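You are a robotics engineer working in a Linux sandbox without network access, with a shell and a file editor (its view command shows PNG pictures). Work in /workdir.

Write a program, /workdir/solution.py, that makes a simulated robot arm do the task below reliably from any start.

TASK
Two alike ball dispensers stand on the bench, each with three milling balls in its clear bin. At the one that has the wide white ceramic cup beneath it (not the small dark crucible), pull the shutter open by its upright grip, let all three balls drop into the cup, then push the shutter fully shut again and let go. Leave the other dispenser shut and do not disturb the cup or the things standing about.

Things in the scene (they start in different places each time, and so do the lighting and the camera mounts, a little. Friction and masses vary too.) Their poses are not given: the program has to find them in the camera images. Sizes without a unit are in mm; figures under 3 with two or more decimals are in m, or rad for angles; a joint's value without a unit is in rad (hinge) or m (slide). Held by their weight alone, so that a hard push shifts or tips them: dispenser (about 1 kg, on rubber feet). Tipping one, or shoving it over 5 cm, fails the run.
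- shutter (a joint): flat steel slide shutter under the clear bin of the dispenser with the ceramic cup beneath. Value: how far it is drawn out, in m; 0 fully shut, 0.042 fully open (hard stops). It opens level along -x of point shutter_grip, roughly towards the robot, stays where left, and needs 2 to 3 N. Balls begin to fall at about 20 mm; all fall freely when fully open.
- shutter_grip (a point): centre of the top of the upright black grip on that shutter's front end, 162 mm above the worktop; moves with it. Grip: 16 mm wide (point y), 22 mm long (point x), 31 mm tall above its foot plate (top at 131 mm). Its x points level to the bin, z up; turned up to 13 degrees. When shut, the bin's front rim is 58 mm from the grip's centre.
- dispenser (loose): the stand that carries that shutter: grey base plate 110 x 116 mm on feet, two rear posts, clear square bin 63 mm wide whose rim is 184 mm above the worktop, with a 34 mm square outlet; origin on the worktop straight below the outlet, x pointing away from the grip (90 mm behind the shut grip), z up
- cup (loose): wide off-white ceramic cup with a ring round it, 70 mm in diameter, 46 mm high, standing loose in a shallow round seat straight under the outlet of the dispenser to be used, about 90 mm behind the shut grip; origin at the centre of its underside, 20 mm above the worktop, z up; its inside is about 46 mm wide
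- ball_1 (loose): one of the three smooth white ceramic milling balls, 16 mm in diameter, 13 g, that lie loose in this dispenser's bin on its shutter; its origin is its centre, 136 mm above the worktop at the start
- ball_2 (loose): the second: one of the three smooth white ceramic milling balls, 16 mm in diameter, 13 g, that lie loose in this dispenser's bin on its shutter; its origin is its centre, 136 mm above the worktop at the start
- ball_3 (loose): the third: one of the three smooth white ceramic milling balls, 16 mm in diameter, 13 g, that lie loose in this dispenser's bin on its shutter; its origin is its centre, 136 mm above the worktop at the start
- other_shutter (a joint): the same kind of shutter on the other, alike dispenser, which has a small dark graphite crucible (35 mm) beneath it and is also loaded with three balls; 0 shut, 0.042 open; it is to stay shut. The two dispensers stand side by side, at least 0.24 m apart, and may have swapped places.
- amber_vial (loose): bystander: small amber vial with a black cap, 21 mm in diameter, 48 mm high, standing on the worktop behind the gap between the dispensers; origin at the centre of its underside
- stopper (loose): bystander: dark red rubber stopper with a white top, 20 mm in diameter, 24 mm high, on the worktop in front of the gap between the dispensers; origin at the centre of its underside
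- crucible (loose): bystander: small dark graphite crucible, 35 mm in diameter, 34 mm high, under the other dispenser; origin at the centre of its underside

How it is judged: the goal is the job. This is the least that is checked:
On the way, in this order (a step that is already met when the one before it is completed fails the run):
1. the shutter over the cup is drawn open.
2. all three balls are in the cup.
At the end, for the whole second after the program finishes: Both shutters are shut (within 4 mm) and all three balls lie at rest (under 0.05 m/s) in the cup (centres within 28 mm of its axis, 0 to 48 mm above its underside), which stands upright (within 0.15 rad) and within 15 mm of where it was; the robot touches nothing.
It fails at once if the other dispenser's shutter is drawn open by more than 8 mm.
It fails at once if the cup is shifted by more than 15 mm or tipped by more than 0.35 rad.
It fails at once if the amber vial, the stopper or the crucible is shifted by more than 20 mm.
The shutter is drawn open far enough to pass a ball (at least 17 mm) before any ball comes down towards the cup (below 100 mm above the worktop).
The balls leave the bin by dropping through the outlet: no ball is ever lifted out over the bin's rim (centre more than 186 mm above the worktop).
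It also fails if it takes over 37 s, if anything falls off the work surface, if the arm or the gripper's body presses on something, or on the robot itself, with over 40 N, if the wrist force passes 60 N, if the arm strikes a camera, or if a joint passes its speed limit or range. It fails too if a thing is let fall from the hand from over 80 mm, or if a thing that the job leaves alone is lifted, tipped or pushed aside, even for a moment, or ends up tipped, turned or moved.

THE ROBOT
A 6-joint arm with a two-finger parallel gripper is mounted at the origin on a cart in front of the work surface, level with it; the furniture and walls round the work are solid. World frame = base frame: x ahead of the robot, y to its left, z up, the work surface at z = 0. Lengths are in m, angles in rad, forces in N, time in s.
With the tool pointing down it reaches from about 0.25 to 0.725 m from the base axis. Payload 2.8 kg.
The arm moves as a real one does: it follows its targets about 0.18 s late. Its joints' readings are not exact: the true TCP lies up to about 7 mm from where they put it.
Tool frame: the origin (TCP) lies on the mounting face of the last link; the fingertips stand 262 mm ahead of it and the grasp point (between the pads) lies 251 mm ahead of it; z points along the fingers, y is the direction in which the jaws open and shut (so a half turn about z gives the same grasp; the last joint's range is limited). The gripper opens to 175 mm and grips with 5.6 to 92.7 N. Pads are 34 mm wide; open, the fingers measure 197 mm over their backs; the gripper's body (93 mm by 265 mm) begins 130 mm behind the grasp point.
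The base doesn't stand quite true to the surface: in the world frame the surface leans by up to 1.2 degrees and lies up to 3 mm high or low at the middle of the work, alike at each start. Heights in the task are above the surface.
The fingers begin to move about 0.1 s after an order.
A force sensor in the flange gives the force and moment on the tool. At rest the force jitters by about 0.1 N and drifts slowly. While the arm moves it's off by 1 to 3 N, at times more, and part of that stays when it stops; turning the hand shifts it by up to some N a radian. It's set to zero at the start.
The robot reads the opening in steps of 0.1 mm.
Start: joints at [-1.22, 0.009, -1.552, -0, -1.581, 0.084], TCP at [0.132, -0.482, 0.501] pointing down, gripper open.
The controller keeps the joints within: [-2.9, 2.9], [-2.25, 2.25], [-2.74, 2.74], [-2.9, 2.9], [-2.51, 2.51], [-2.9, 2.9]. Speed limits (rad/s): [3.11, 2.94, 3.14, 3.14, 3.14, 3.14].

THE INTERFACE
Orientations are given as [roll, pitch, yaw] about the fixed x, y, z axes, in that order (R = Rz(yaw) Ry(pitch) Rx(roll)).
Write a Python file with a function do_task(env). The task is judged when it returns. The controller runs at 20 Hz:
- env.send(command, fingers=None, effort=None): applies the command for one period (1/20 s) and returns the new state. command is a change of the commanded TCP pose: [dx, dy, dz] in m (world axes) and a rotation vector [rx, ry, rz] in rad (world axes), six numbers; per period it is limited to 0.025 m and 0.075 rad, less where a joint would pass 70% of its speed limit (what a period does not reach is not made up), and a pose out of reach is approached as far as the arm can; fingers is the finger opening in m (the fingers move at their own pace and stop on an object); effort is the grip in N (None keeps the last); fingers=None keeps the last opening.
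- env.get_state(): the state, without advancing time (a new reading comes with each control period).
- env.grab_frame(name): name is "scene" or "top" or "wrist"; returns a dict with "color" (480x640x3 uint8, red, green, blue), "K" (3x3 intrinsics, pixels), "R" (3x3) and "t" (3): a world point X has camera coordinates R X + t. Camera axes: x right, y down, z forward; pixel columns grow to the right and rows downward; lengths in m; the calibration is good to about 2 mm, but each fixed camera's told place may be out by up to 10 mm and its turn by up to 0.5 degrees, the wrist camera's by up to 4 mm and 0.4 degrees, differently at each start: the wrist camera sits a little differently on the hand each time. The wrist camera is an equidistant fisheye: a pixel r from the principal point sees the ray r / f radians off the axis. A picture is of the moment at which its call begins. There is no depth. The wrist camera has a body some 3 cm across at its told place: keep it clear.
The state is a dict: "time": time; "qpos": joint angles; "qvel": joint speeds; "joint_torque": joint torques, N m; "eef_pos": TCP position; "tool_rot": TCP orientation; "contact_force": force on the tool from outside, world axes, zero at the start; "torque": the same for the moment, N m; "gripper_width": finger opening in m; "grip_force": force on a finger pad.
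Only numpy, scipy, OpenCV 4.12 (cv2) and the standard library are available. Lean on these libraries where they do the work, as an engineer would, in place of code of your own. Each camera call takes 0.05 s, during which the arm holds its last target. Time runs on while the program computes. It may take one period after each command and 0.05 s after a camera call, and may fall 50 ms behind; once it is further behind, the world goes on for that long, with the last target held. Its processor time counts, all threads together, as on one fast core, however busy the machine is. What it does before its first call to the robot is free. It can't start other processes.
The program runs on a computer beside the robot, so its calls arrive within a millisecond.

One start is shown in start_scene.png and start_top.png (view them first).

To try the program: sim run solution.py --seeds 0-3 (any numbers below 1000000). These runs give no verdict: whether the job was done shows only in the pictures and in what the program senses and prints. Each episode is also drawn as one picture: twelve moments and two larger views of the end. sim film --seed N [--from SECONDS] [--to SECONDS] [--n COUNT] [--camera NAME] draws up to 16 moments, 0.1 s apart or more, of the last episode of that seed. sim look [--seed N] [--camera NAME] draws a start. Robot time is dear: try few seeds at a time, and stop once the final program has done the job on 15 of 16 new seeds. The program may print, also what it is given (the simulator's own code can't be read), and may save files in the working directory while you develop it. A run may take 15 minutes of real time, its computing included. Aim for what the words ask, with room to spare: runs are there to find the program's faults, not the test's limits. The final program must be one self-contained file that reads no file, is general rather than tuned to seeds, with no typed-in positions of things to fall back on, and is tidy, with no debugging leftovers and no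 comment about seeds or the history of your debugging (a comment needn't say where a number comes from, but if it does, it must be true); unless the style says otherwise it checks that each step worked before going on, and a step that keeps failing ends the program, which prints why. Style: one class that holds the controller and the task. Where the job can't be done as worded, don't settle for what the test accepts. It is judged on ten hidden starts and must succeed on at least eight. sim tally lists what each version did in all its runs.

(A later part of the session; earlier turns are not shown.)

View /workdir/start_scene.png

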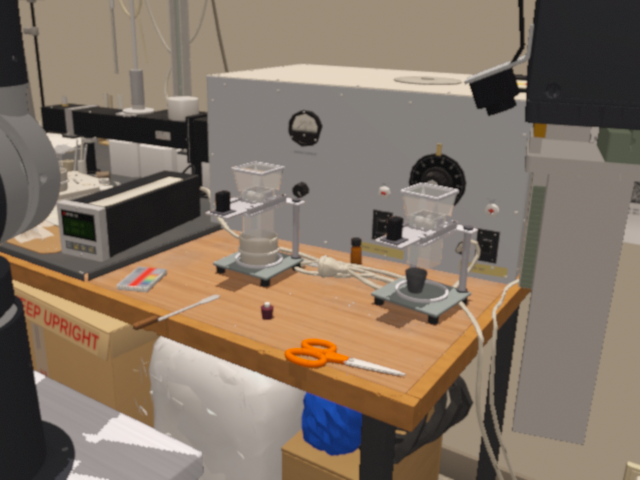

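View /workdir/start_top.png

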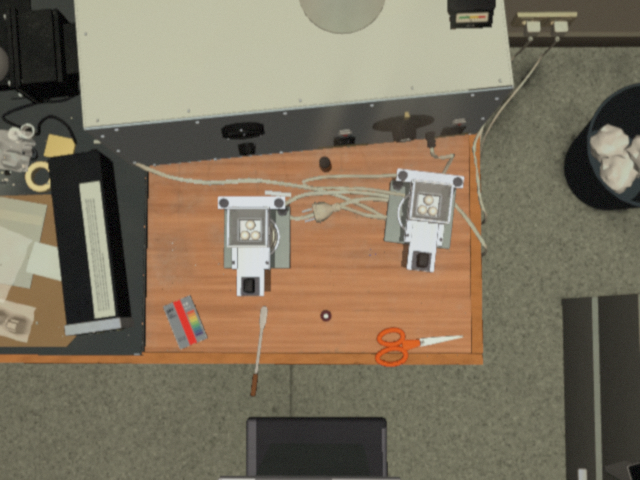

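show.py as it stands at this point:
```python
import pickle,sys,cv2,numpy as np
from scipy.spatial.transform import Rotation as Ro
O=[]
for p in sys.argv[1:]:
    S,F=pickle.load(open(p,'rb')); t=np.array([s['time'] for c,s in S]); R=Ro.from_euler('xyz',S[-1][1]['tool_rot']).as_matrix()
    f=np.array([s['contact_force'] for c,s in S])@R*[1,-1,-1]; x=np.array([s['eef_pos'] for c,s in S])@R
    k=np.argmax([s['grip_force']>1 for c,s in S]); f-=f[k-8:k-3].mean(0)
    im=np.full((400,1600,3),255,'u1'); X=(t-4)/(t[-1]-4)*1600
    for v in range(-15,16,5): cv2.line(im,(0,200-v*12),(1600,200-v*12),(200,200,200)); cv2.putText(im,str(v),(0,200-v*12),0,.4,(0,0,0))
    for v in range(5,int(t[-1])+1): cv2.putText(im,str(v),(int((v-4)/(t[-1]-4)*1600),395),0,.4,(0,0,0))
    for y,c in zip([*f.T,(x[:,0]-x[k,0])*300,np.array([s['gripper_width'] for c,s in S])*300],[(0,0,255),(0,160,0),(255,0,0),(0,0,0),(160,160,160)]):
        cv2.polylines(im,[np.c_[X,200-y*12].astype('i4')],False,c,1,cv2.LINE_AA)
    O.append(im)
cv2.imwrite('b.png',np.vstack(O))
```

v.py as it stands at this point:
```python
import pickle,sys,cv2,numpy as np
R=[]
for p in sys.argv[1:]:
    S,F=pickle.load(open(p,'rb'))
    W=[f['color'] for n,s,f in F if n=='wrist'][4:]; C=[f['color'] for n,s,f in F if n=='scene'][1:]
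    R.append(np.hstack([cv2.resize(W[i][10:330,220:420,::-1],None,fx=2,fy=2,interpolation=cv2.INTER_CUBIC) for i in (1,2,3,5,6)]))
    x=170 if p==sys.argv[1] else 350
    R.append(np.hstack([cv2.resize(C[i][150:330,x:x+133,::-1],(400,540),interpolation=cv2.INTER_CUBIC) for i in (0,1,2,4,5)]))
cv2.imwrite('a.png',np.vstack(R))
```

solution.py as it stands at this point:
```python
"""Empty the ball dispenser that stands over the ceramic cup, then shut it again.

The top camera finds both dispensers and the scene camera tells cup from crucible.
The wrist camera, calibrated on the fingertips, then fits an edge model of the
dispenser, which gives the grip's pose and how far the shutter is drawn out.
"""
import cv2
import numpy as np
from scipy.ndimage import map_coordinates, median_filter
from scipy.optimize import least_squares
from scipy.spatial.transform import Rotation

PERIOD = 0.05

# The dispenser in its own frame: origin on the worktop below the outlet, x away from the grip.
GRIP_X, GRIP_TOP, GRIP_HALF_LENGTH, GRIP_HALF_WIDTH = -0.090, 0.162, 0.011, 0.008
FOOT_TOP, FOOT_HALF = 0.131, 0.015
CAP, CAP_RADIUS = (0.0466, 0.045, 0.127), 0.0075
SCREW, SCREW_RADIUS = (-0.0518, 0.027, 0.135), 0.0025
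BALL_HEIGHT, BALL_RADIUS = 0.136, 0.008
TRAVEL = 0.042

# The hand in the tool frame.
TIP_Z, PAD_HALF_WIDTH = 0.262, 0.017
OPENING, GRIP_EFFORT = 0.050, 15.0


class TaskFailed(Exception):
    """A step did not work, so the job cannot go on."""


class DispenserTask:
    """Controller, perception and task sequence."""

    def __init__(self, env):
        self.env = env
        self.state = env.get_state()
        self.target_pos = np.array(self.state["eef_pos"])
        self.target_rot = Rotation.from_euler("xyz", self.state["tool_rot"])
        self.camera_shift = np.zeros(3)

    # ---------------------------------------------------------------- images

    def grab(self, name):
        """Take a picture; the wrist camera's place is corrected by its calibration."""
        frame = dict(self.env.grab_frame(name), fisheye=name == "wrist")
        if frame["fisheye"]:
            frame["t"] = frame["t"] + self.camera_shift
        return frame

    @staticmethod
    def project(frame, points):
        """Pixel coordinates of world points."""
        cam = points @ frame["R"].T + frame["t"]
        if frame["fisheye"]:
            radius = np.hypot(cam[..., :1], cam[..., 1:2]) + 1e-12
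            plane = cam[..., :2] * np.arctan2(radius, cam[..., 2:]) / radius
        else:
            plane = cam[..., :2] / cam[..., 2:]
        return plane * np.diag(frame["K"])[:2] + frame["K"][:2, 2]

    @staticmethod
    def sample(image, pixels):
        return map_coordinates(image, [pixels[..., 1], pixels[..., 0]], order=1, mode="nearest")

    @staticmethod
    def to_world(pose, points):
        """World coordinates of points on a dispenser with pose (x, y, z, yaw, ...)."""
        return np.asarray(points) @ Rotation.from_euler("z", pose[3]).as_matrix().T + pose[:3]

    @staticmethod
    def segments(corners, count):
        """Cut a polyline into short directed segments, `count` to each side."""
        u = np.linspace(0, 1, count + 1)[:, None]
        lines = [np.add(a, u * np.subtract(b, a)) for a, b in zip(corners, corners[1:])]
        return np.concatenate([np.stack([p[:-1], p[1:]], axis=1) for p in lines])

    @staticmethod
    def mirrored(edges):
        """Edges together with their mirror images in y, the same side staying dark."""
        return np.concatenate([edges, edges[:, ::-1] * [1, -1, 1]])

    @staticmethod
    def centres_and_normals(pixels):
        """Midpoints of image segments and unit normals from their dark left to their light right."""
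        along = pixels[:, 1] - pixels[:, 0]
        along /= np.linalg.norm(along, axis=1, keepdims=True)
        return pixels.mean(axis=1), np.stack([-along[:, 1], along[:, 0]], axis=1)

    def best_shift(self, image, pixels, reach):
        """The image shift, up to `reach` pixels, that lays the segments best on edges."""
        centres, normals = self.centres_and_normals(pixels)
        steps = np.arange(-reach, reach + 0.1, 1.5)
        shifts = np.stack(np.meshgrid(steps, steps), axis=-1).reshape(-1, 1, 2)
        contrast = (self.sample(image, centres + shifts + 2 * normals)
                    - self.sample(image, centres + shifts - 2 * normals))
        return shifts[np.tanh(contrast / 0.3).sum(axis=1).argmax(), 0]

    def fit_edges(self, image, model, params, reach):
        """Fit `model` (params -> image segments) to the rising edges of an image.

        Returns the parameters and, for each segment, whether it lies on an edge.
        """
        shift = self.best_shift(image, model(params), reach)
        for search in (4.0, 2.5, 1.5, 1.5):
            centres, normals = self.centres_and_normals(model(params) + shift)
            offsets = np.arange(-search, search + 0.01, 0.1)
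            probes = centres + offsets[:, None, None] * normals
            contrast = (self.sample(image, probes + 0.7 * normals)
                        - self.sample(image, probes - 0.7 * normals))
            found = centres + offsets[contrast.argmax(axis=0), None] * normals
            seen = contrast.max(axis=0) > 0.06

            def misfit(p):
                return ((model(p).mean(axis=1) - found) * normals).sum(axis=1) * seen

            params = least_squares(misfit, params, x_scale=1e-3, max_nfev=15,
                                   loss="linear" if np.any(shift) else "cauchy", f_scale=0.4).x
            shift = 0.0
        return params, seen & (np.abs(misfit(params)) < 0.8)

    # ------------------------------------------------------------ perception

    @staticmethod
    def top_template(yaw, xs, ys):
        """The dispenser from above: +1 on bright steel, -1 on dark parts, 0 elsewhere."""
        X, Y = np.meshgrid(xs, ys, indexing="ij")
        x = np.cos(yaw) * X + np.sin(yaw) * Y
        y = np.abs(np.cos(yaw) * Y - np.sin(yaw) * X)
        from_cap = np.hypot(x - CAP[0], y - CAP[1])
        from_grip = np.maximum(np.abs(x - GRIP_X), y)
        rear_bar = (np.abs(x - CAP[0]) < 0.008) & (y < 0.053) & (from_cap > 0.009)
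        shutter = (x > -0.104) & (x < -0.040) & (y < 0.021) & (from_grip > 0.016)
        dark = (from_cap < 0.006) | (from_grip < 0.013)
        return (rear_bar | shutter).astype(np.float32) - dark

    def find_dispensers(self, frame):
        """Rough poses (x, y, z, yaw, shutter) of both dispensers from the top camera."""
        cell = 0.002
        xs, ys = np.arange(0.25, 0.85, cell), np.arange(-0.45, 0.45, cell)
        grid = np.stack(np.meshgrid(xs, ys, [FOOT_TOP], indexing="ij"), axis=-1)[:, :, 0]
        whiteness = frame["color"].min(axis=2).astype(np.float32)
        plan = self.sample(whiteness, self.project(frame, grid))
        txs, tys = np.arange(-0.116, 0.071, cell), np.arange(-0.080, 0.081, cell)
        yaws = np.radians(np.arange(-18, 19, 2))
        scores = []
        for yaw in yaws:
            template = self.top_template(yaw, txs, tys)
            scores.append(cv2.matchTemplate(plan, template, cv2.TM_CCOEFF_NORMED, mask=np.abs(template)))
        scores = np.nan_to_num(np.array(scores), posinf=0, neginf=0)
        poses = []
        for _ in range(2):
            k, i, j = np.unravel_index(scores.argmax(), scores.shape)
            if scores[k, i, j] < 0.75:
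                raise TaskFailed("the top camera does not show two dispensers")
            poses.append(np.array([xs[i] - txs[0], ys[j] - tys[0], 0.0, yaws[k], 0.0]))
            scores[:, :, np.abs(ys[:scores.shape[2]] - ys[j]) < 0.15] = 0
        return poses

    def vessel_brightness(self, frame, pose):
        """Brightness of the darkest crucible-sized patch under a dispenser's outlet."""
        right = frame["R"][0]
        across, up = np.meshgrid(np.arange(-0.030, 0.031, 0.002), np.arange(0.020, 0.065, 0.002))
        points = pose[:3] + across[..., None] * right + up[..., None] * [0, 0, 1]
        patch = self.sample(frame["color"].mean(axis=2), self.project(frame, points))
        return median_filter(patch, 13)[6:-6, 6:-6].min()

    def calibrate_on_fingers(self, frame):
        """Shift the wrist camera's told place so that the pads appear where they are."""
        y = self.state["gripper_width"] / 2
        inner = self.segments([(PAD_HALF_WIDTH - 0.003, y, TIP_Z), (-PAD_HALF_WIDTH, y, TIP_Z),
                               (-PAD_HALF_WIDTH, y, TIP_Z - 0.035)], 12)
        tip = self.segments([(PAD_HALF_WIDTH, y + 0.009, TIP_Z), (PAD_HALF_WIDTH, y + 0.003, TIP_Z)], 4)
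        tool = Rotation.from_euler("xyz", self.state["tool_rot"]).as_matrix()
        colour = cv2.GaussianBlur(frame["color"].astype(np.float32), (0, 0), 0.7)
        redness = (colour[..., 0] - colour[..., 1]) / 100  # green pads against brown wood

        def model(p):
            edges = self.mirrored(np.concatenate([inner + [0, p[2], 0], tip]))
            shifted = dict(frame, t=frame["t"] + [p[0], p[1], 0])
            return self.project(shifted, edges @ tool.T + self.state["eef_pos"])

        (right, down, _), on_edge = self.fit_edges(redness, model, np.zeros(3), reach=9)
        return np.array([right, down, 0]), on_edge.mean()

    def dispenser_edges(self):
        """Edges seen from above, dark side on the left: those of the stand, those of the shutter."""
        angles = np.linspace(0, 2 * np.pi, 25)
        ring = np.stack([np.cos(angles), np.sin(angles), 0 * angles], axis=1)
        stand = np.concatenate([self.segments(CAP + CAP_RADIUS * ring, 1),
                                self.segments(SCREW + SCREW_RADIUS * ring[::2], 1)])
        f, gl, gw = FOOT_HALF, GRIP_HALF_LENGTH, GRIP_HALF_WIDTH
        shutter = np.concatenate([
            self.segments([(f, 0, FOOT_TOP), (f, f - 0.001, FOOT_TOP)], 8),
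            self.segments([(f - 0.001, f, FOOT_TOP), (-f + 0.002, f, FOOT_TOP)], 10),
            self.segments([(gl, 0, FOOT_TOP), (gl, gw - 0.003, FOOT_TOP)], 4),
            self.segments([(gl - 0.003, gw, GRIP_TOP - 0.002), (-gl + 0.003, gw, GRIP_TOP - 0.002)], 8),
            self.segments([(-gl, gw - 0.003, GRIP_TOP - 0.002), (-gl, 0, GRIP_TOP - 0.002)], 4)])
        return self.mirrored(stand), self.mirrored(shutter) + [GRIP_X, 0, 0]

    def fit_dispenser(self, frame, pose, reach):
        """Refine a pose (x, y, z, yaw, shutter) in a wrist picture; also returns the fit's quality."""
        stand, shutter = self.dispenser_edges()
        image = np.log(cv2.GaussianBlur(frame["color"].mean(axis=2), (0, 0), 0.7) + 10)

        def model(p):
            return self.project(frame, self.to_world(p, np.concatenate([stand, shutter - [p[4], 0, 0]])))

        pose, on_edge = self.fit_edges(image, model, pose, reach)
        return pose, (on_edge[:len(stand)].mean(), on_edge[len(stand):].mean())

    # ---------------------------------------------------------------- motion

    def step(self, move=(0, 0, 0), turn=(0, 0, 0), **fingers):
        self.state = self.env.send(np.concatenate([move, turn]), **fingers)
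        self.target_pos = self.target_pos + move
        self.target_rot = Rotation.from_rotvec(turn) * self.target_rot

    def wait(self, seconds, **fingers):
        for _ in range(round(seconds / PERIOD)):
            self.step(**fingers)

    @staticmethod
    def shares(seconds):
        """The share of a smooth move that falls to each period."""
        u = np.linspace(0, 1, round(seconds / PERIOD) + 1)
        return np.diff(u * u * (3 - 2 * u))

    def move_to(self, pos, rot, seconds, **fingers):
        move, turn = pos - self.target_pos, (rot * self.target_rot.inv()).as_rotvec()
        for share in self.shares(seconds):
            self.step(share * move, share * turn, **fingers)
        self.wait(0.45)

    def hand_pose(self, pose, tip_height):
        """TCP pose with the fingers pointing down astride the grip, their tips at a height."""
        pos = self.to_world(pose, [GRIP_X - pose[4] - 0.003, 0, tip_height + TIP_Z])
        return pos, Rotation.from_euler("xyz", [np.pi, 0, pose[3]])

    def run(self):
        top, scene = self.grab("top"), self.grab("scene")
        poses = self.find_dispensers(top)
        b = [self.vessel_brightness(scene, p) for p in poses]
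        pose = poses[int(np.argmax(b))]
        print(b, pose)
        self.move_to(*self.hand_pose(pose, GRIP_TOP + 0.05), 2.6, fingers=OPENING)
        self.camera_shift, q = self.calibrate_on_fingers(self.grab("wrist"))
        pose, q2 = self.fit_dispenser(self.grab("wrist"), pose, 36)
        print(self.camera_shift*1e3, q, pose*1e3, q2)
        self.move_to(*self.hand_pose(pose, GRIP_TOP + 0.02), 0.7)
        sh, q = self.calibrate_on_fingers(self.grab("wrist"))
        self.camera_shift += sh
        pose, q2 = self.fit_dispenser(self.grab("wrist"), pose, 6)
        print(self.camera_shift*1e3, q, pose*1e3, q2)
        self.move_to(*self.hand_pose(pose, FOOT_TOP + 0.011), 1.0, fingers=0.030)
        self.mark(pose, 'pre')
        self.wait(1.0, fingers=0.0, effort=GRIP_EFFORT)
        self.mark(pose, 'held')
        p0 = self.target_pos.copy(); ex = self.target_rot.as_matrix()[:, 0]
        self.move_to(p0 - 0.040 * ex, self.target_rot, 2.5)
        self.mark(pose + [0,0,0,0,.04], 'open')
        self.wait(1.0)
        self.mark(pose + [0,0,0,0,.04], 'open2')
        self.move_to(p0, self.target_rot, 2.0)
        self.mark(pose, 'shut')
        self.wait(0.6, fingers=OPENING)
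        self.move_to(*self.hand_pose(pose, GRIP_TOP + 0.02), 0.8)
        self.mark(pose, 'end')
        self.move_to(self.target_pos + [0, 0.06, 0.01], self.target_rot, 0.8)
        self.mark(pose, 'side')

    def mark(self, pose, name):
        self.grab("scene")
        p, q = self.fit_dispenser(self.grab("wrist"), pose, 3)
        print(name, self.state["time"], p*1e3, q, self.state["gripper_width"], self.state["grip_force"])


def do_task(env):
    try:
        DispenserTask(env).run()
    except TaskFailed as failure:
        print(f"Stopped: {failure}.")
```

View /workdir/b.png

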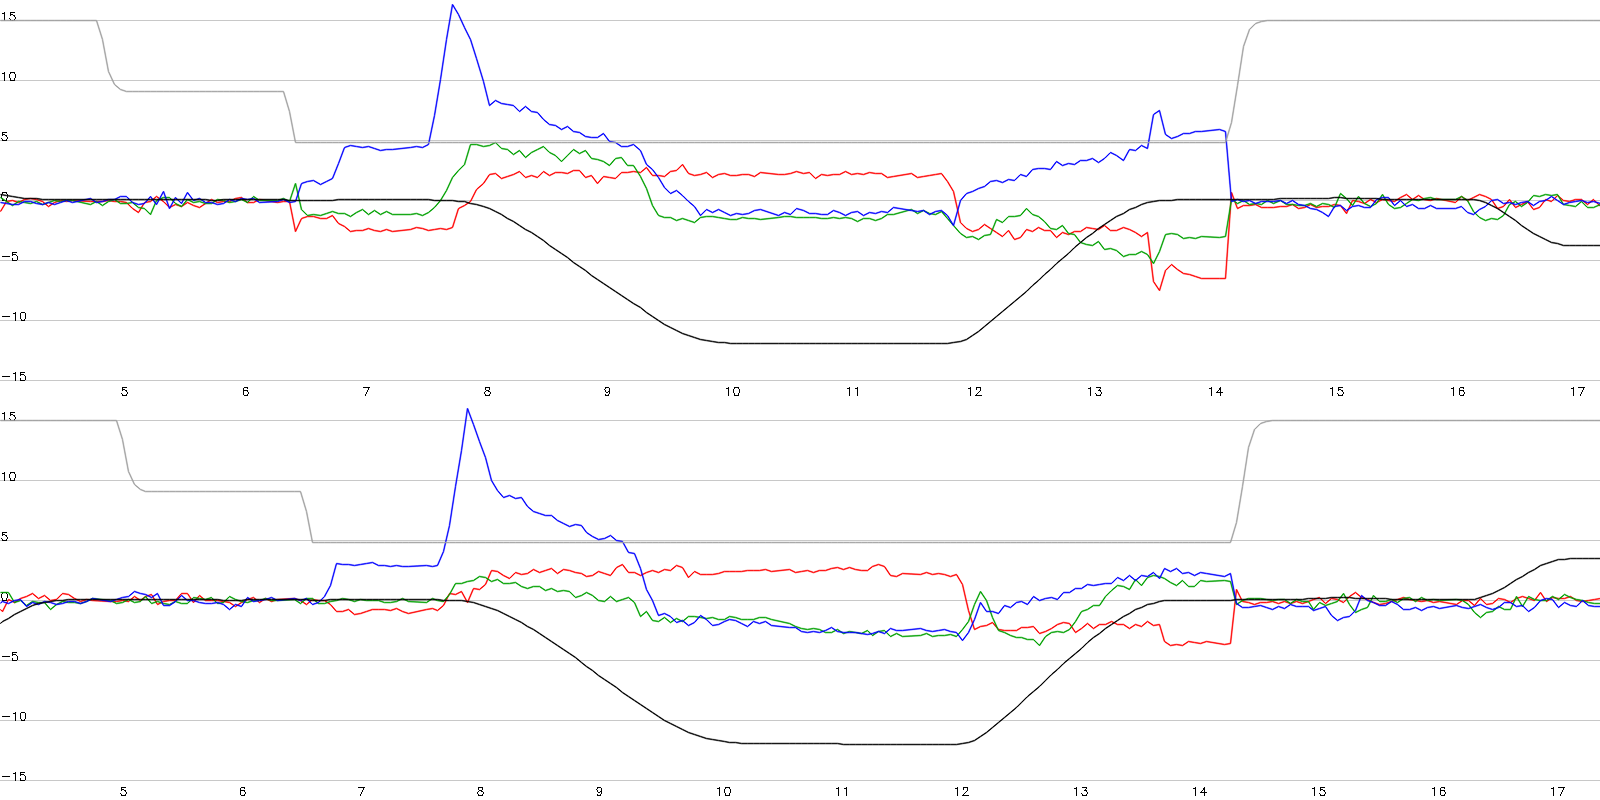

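```bash
cd /workdir; cat > v2.py <<'E'
import pickle,sys,numpy as np
from scipy.spatial.transform import Rotation as Ro
np.set_printoptions(precision=2,suppress=True,linewidth=150)
S,F=pickle.load(open(sys.argv[1],'rb')); R=Ro.from_euler('xyz',S[-1][1]['tool_rot']).as_matrix()
tg=F[0][1]['eef_pos']+np.cumsum([c[:3] for c,s in S],0)
k=np.argmax([s['grip_force']>1 for c,s in S]); f0=S[k-5][1]['contact_force']
for i in list(range(k-20,k+40,2))+list(range(k+40,k+170,5)):
    s=S[i][1]; tip=s['eef_pos']+Ro.from_euler('xyz',s['tool_rot']).apply([0,0,.251])+[0,0,.251]
    print(round(s['time'],2),(tg[i]-tg[k])@R*[1e3,-1e3,-1e3],(tip-tg[k])@R*[1e3,-1e3,-1e3],(s['contact_force']-f0)@R*[1,-1,-1],(s['qpos']-S[k][1]['qpos'])*1e3)
E
python3 v2.py d/r_1799215047680.pkl
```

```text
5.35 [ 0.02  0.09 11.16] [ 0.05  0.28 21.15] [ 0.06 -0.06  0.61] [  0.03  -8.88  33.06   0.17 -42.25  -0.42]
5.45 [0.01 0.05 6.19] [ 0.    0.25 15.46] [-0.19 -0.53  0.11] [  0.03  -6.61  23.87   0.18 -30.89  -0.41]
5.55 [0.01 0.02 2.41] [-0.05  0.22 10.15] [-0.   -0.19  0.53] [  0.03  -4.32  15.45   0.18 -20.26  -0.38]
5.65 [0.   0.   0.29] [-0.09  0.2   5.7 ] [-0.46 -0.39  0.  ] [  0.03  -2.31   8.49   0.18 -11.34  -0.36]
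5.75 [ 0. -0. -0.] [-0.12  0.18  2.57] [ 0.25 -0.56 -0.31] [ 0.03 -0.82  3.65  0.17 -5.06 -0.34]
5.85 [ 0. -0. -0.] [-0.09  0.2   1.07] [ 0.02 -0.29 -0.42] [ 0.03 -0.11  1.32  0.17 -1.88 -0.34]
5.95 [ 0. -0. -0.] [0.03 0.28 0.65] [ 0.29 -0.34 -0.18] [ 0.04  0.01  0.61  0.18 -0.63 -0.34]
6.05 [ 0. -0. -0.] [0.08 0.3  0.54] [-0.01 -0.43 -0.03] [ 0.03  0.01  0.37  0.17 -0.17 -0.34]
6.15 [ 0. -0. -0.] [0.07 0.3  0.46] [ 0.23 -0.31 -0.29] [ 0.03  0.01  0.22  0.18 -0.01 -0.34]
6.35 [ 0. -0. -0.] [0.03 0.27 0.39] [ 0.08 -0.15 -0.01] [ 0.03  0.02  0.07  0.17  0.06 -0.35]
6.45 [ 0. -0. -0.] [0.03 0.18 0.37] [-2.46  1.13 -0.25] [0. 0. 0. 0. 0. 0.]
6.55 [ 0. -0. -0.] [0.03 0.17 0.38] [-1.17 -1.58  1.45] [ 0.02 -0.    0.01 -0.04 -0.02  0.2 ]
6.65 [ 0. -0. -0.] [0.03 0.17 0.37] [-1.36 -1.52  1.21] [ 0.02  0.01  0.01 -0.04 -0.02  0.2 ]
6.75 [ 0. -0. -0.] [0.03 0.17 0.37] [-1.15 -1.23  1.7 ] [ 0.02  0.    0.   -0.04 -0.02  0.2 ]
6.85 [ 0. -0. -0.] [0.01 0.17 0.34] [-2.07 -1.37  4.33] [ 0.02  0.11  0.04 -0.03 -0.06  0.2 ]
6.95 [ 0. -0. -0.] [0.01 0.17 0.33] [-2.4  -1.26  4.4 ] [ 0.02  0.11  0.04 -0.03 -0.06  0.2 ]
7.05 [ 0. -0. -0.] [0.01 0.17 0.33] [-2.19 -1.46  4.33] [ 0.03  0.12  0.04 -0.03 -0.06  0.2 ]
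7.15 [ 0. -0. -0.] [0.01 0.17 0.33] [-2.44 -1.43  4.03] [ 0.03  0.11  0.04 -0.03 -0.06  0.2 ]
7.25 [ 0. -0. -0.] [0.01 0.17 0.33] [-2.42 -1.42  4.12] [ 0.02  0.12  0.04 -0.03 -0.06  0.2 ]
7.45 [-0.19 -0.    0.  ] [0.01 0.17 0.33] [-2.12 -1.39  4.41] [ 0.03  0.12  0.04 -0.02 -0.06  0.2 ]
7.55 [-0.73 -0.    0.  ] [0.01 0.16 0.33] [-2.36 -1.31  4.57] [ 0.03  0.12  0.03 -0.04 -0.07  0.21]
7.65 [-1.59 -0.    0.  ] [-0.11  0.1   0.2 ] [-2.23 -0.28  9.94] [ 0.03  0.07 -0.27 -0.02 -0.03  0.5 ]
7.75 [-2.74 -0.    0.  ] [-0.27  0.02  0.04] [-2.09  1.6  16.21] [ 0.04 -0.05 -0.73 -0.01  0.03  1.08]
7.85 [-4.16 -0.    0.  ] [-0.47 -0.09 -0.  ] [-0.25  2.72 14.28] [ 0.05 -1.62 -2.49  0.01  1.07  1.85]
7.95 [-5.81 -0.    0.  ] [-0.93 -0.33 -0.11] [ 1.09  4.34 11.69] [ 0.08 -4.47 -5.74  0.05  2.77  2.86]
8.05 [-7.65 -0.    0.01] [-2.07 -0.55 -0.41] [2.29 4.3  7.76] [ 0.86 -7.87 -9.98  0.03  3.98  4.13]
8.15 [-9.67 -0.01  0.01] [-3.8  -0.67 -0.67] [1.99 4.05 7.92] [  2.38 -11.86 -14.75   0.03   4.39   5.73]
8.25 [-11.82  -0.01   0.01] [-5.67 -0.67 -0.69] [2.33 3.54 7.8 ] [  4.26 -16.54 -19.75   0.03   4.67   7.62]
8.35 [-14.08  -0.01   0.01] [-7.73 -0.67 -0.72] [2.03 3.33 7.73] [  6.33 -21.65 -25.2    0.03   4.95   9.69]
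8.45 [-16.42  -0.01   0.01] [-9.93 -0.68 -0.76] [2.04 3.96 7.19] [  8.54 -27.09 -30.98   0.03   5.2   11.91]
8.55 [-18.8   -0.01   0.01] [-12.24  -0.71  -0.79] [2.23 3.7  6.22] [ 10.88 -32.78 -37.01   0.03   5.39  14.21]
8.8 [-24.76  -0.01   0.02] [-18.24  -0.76  -0.88] [2.64 3.6  5.51] [ 17.04 -47.58 -52.57   0.03   5.84  20.35]
9.05 [-30.33  -0.02   0.02] [-24.19  -0.8   -0.95] [2.02 2.62 4.76] [ 23.29 -62.28 -67.83   0.01   6.14  26.57]
9.3 [-35.04  -0.02   0.02] [-29.85  -0.74  -0.94] [2.43 1.7  4.08] [ 29.54 -76.25 -82.05  -0.01   6.17  32.53]
9.55 [-38.41  -0.02   0.03] [-35.17  -0.27  -0.46] [ 2.54 -1.71  0.43] [ 36.3  -89.74 -94.66  -0.1    5.7   37.77]
9.8 [-39.95  -0.02   0.03] [-38.73  -0.14  -0.04] [ 2.29 -1.67 -1.39] [  40.49  -97.6  -101.67   -0.08    3.84   40.91]
10.05 [-40.    -0.02   0.03] [-39.79  -0.1    0.14] [ 2.18 -1.86 -1.37] [  41.76 -100.2  -103.89   -0.07    3.36   41.91]
10.3 [-40.    -0.02   0.03] [-39.83  -0.08   0.24] [ 2.43 -1.86 -0.91] [  41.84 -100.48 -103.96   -0.08    3.29   42.02]
10.65 [-40.    -0.02   0.03] [-39.82  -0.06   0.31] [ 2.37 -1.71 -1.  ] [  41.87 -100.62 -103.97   -0.08    3.28   42.02]
10.9 [-40.    -0.02   0.03] [-39.83  -0.06   0.3 ] [ 2.34 -1.68 -0.98] [  41.87 -100.63 -103.98   -0.07    3.28   42.01]
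11.15 [-40.    -0.02   0.03] [-39.83  -0.06   0.31] [ 2.31 -1.79 -1.4 ] [  41.87 -100.63 -103.97   -0.08    3.28   42.02]
11.4 [-40.    -0.02   0.03] [-39.9   -0.1    0.31] [ 2.11 -1.45 -0.74] [  41.87 -100.63 -103.97   -0.06    3.06   42.01]
11.75 [-38.28  -0.02   0.03] [-39.9   -0.1    0.31] [ 2.31 -1.48 -1.01] [  41.87 -100.63 -103.97   -0.06    3.06   42.01]
12.0 [-33.75  -0.02   0.02] [-39.12   0.26   0.53] [-2.2  -3.35  0.43] [ 41.59 -95.96 -98.84  -0.04   0.53  39.41]
12.25 [-27.34  -0.02   0.02] [-32.94  -0.1    0.38] [-2.52 -1.89  1.56] [ 34.05 -80.57 -83.71  -0.03   0.56  32.92]
12.5 [-20.    -0.01   0.01] [-25.85  -0.17   0.36] [-2.25 -0.94  1.9 ] [ 25.72 -63.14 -65.96   0.54   0.59  25.46]
12.75 [-12.66  -0.01   0.01] [-17.98  -0.09   0.32] [-2.92 -2.75  3.09] [ 17.52 -44.5  -46.88   0.49   1.31  17.67]
13.0 [-6.25 -0.    0.  ] [-10.64  -0.01   0.28] [-2.11 -3.93  3.18] [ 10.09 -26.64 -28.34   0.45   1.3   10.38]
13.25 [-1.72 -0.    0.  ] [-4.53  0.13  0.27] [-2.41 -4.49  3.63] [  4.14 -11.88 -12.8    0.43   1.28   4.53]
13.5 [-0.  0.  0.] [-0.65  0.27  0.29] [-2.56 -4.77  4.17] [ 0.52 -2.59 -2.89  0.41  1.27  0.86]
13.75 [-0.  0.  0.] [0.18 0.49 0.31] [-5.63 -3.14  5.18] [-0.02 -0.21 -0.31  0.52  1.06  0.01]
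14.1 [-0.  0.  0.] [0.22 0.51 0.32] [-6.37 -3.39  5.81] [-0.02 -0.07 -0.14  0.52  1.02 -0.08]
14.35 [-0.  0.  0.] [0.39 0.61 0.11] [-0.3  -0.64 -0.14] [-0.02  0.45  0.    0.5   1.5  -0.74]
14.6 [-0.  0.  0.] [0.47 0.44 0.11] [-0.33 -0.26 -0.17] [-0.39  0.46  0.01  0.51  1.49 -0.75]
14.85 [ 0.   -0.    6.25] [0.71 0.51 0.75] [-0.17 -0.58 -0.78] [-0.5   0.46  1.31  0.51  0.52 -0.74]
15.1 [ 0.02 -0.   23.73] [-0.11  0.01 10.21] [-0.31  0.29 -0.54] [ -0.51  -1.86  18.23   0.51 -23.16  -0.75]
```

```bash
cd /workdir; python3 - <<'E'
s=open('solution.py').read()
s=s.replace("0.050, 15.0","0.050, 10.0")
a=s.index("        self.move_to(*self.hand_pose(pose, FOOT_TOP + 0.011)"); b=s.index("    def mark(")
s=s[:a]+'''        self.grasp(pose)
        self.mark(pose, 'held')
        self.slide(pose, -0.041)
        op = pose + [0,0,0,0,.04]
        self.mark(op, 'open')
        self.wait(0.4, fingers=OPENING)
        self.move_to(*self.hand_pose(op, GRIP_TOP + 0.015), 0.6)
        self.move_to(*self.hand_pose(pose - [0,0,0,0,.02], GRIP_TOP + 0.015), 0.8)
        self.mark(op, 'peek')
        self.move_to(*self.hand_pose(op, GRIP_TOP + 0.015), 0.8)
        self.grasp(op)
        self.mark(op, 'held')
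        self.slide(pose, 0.041)
        self.mark(pose, 'shut')
        self.wait(0.6, fingers=OPENING)
        self.move_to(*self.hand_pose(pose, GRIP_TOP + 0.02), 0.8)
        self.mark(pose, 'end')

    def grasp(self, pose):
        pos, rot = self.hand_pose(pose, FOOT_TOP + 0.011)
        self.move_to(pos + rot.apply([0.004, 0, 0]), rot, 0.8, fingers=0.030)
        self.move_to(pos, rot, 0.4)
        self.force_zero = self.mean_force(0.3)
        self.wait(0.5, fingers=0.0, effort=GRIP_EFFORT)

    def mean_force(self, seconds):
        readings = []
        for _ in range(round(seconds / PERIOD)):
            self.step()
            readings.append(self.state["contact_force"])
        return np.mean(readings, axis=0)

    def slide(self, pose, distance):
        axes = Rotation.from_euler("z", pose[3]).as_matrix()
        wanted = np.array([0, 0, 1.5 * np.sign(distance)])
        for share in np.r_[self.shares(4.0), np.zeros(8)]:
            force = (self.state["contact_force"] - self.force_zero) @ axes
            move = np.clip(force - wanted, -6, 6) * 0.0004 * PERIOD
            move[0] = share * distance
            self.step(axes @ move)

'''+s[b:]
open('solution.py','w').write(s)
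E
cat solution.py wrap.txt > dev.py; sim run dev.py --seeds 0,4 | tee out.txt; F=$(grep -o 'd/r_.*pkl' out.txt); python3 show.py $F
cat > v.py <<'E'
import pickle,sys,cv2,numpy as np
R=[]
for p in sys.argv[1:]:
    S,F=pickle.load(open(p,'rb'))
    W=[f['color'] for n,s,f in F if n=='wrist'][4:]
    R.append(np.hstack([cv2.resize(W[i][30:230,250:390,::-1],None,fx=3.5,fy=3.5,interpolation=cv2.INTER_CUBIC) for i in (0,1,2,4)]))
cv2.imwrite('a.png',np.vstack(R))
E
python3 v.py $F
```

View /workdir/a.png

View /workdir/b.png

```text
seed 0: ran (27.42 s, 0.62 s of it while the program computed)
  peaks (forces smoothed over 0.04 s; joint_speed as a share of its limit): {'wrist_N': 4.97, 'joint_speed': 0.36}
  printed:
    [145.32125385898604, 76.44061017399257] [ 0.6   0.1   0.   -0.21  0.  ]
    [1.18 1.45 0.  ] 0.8214285714285714 [ 597.85  105.59    0.88 -215.85    0.33] (0.9583333333333334, 0.8529411764705882)
    [1.17 1.47 0.  ] 0.875 [ 597.64  105.28    1.23 -216.32    0.24] (0.8194444444444444, 0.8970588235294118)
    held 7.8333 [ 597.53  105.22    2.13 -220.09    0.21] (0.7916666666666666, 0.5735294117647058) 0.016008 9.997390508651733
    open 12.3333 [ 597.48  105.12    2.42 -220.08   41.  ] (0.5833333333333334, 0.5588235294117647) 0.016008 10.005670934915543
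    peek 15.1833 [ 597.56  105.43    1.8  -219.67   41.13] (0.9722222222222222, 0.6617647058823529) 0.049996 0.0
    held 19.4333 [ 597.49  105.17    2.33 -220.34   40.89] (0.5833333333333334, 0.5588235294117647) 0.016008 9.997187107801437
    shut 23.9833 [ 597.55  105.13    2.26 -219.23    0.04] (0.8333333333333334, 0.6029411764705882) 0.016008 9.994690865278244
    end 25.9333 [ 597.73  105.36    1.58 -219.54   -0.15] (0.9305555555555556, 0.8382352941176471) 0.049996 0.0
    d/r_1799215198958.pkl
seed 4: ran (27.21 s, 0.41 s of it while the program computed)
  peaks (forces smoothed over 0.04 s; joint_speed as a share of its limit): {'wrist_N': 7.24, 'joint_speed': 0.19}
  printed:
    [137.40295532249948, 69.55503200741046] [ 0.55 -0.15  0.    0.1   0.  ]
    [ 0.65 -2.21  0.  ] 0.6607142857142857 [ 562.02 -155.13   -2.    102.38   -0.05] (0.9166666666666666, 1.0)
    [ 0.46 -2.26  0.  ] 0.8571428571428571 [ 561.78 -155.28   -1.53  102.58    0.04] (0.9027777777777778, 1.0)
    held 7.7583 [ 561.64 -155.29   -0.94  102.23   -0.5 ] (0.7638888888888888, 0.6617647058823529) 0.016008 9.999753534793854
    open 12.2583 [ 561.83 -155.59   -0.37  102.05   40.71] (0.625, 0.75) 0.016008 10.0015689432621
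    peek 15.0583 [ 561.69 -155.2    -1.83  102.78   40.9 ] (0.9166666666666666, 0.5) 0.049996 0.0
    held 19.3083 [ 561.72 -155.45   -0.4   100.69   40.82] (0.6111111111111112, 0.7647058823529411) 0.016008 9.999888092279434
    shut 23.8083 [ 561.88 -155.07   -1.12   98.71    0.28] (0.7638888888888888, 0.6470588235294118) 0.016008 9.999646693468094
    end 25.7583 [ 561.84 -155.12   -1.45   99.32    0.19] (0.9027777777777778, 0.9852941176470589) 0.049996 0.0
    d/r_1799215201142.pkl
seed 0 drawn, picture: /workdir/pics/film_13_0.png
seed 4 drawn, picture: /workdir/pics/film_13_4.png
2 run
```

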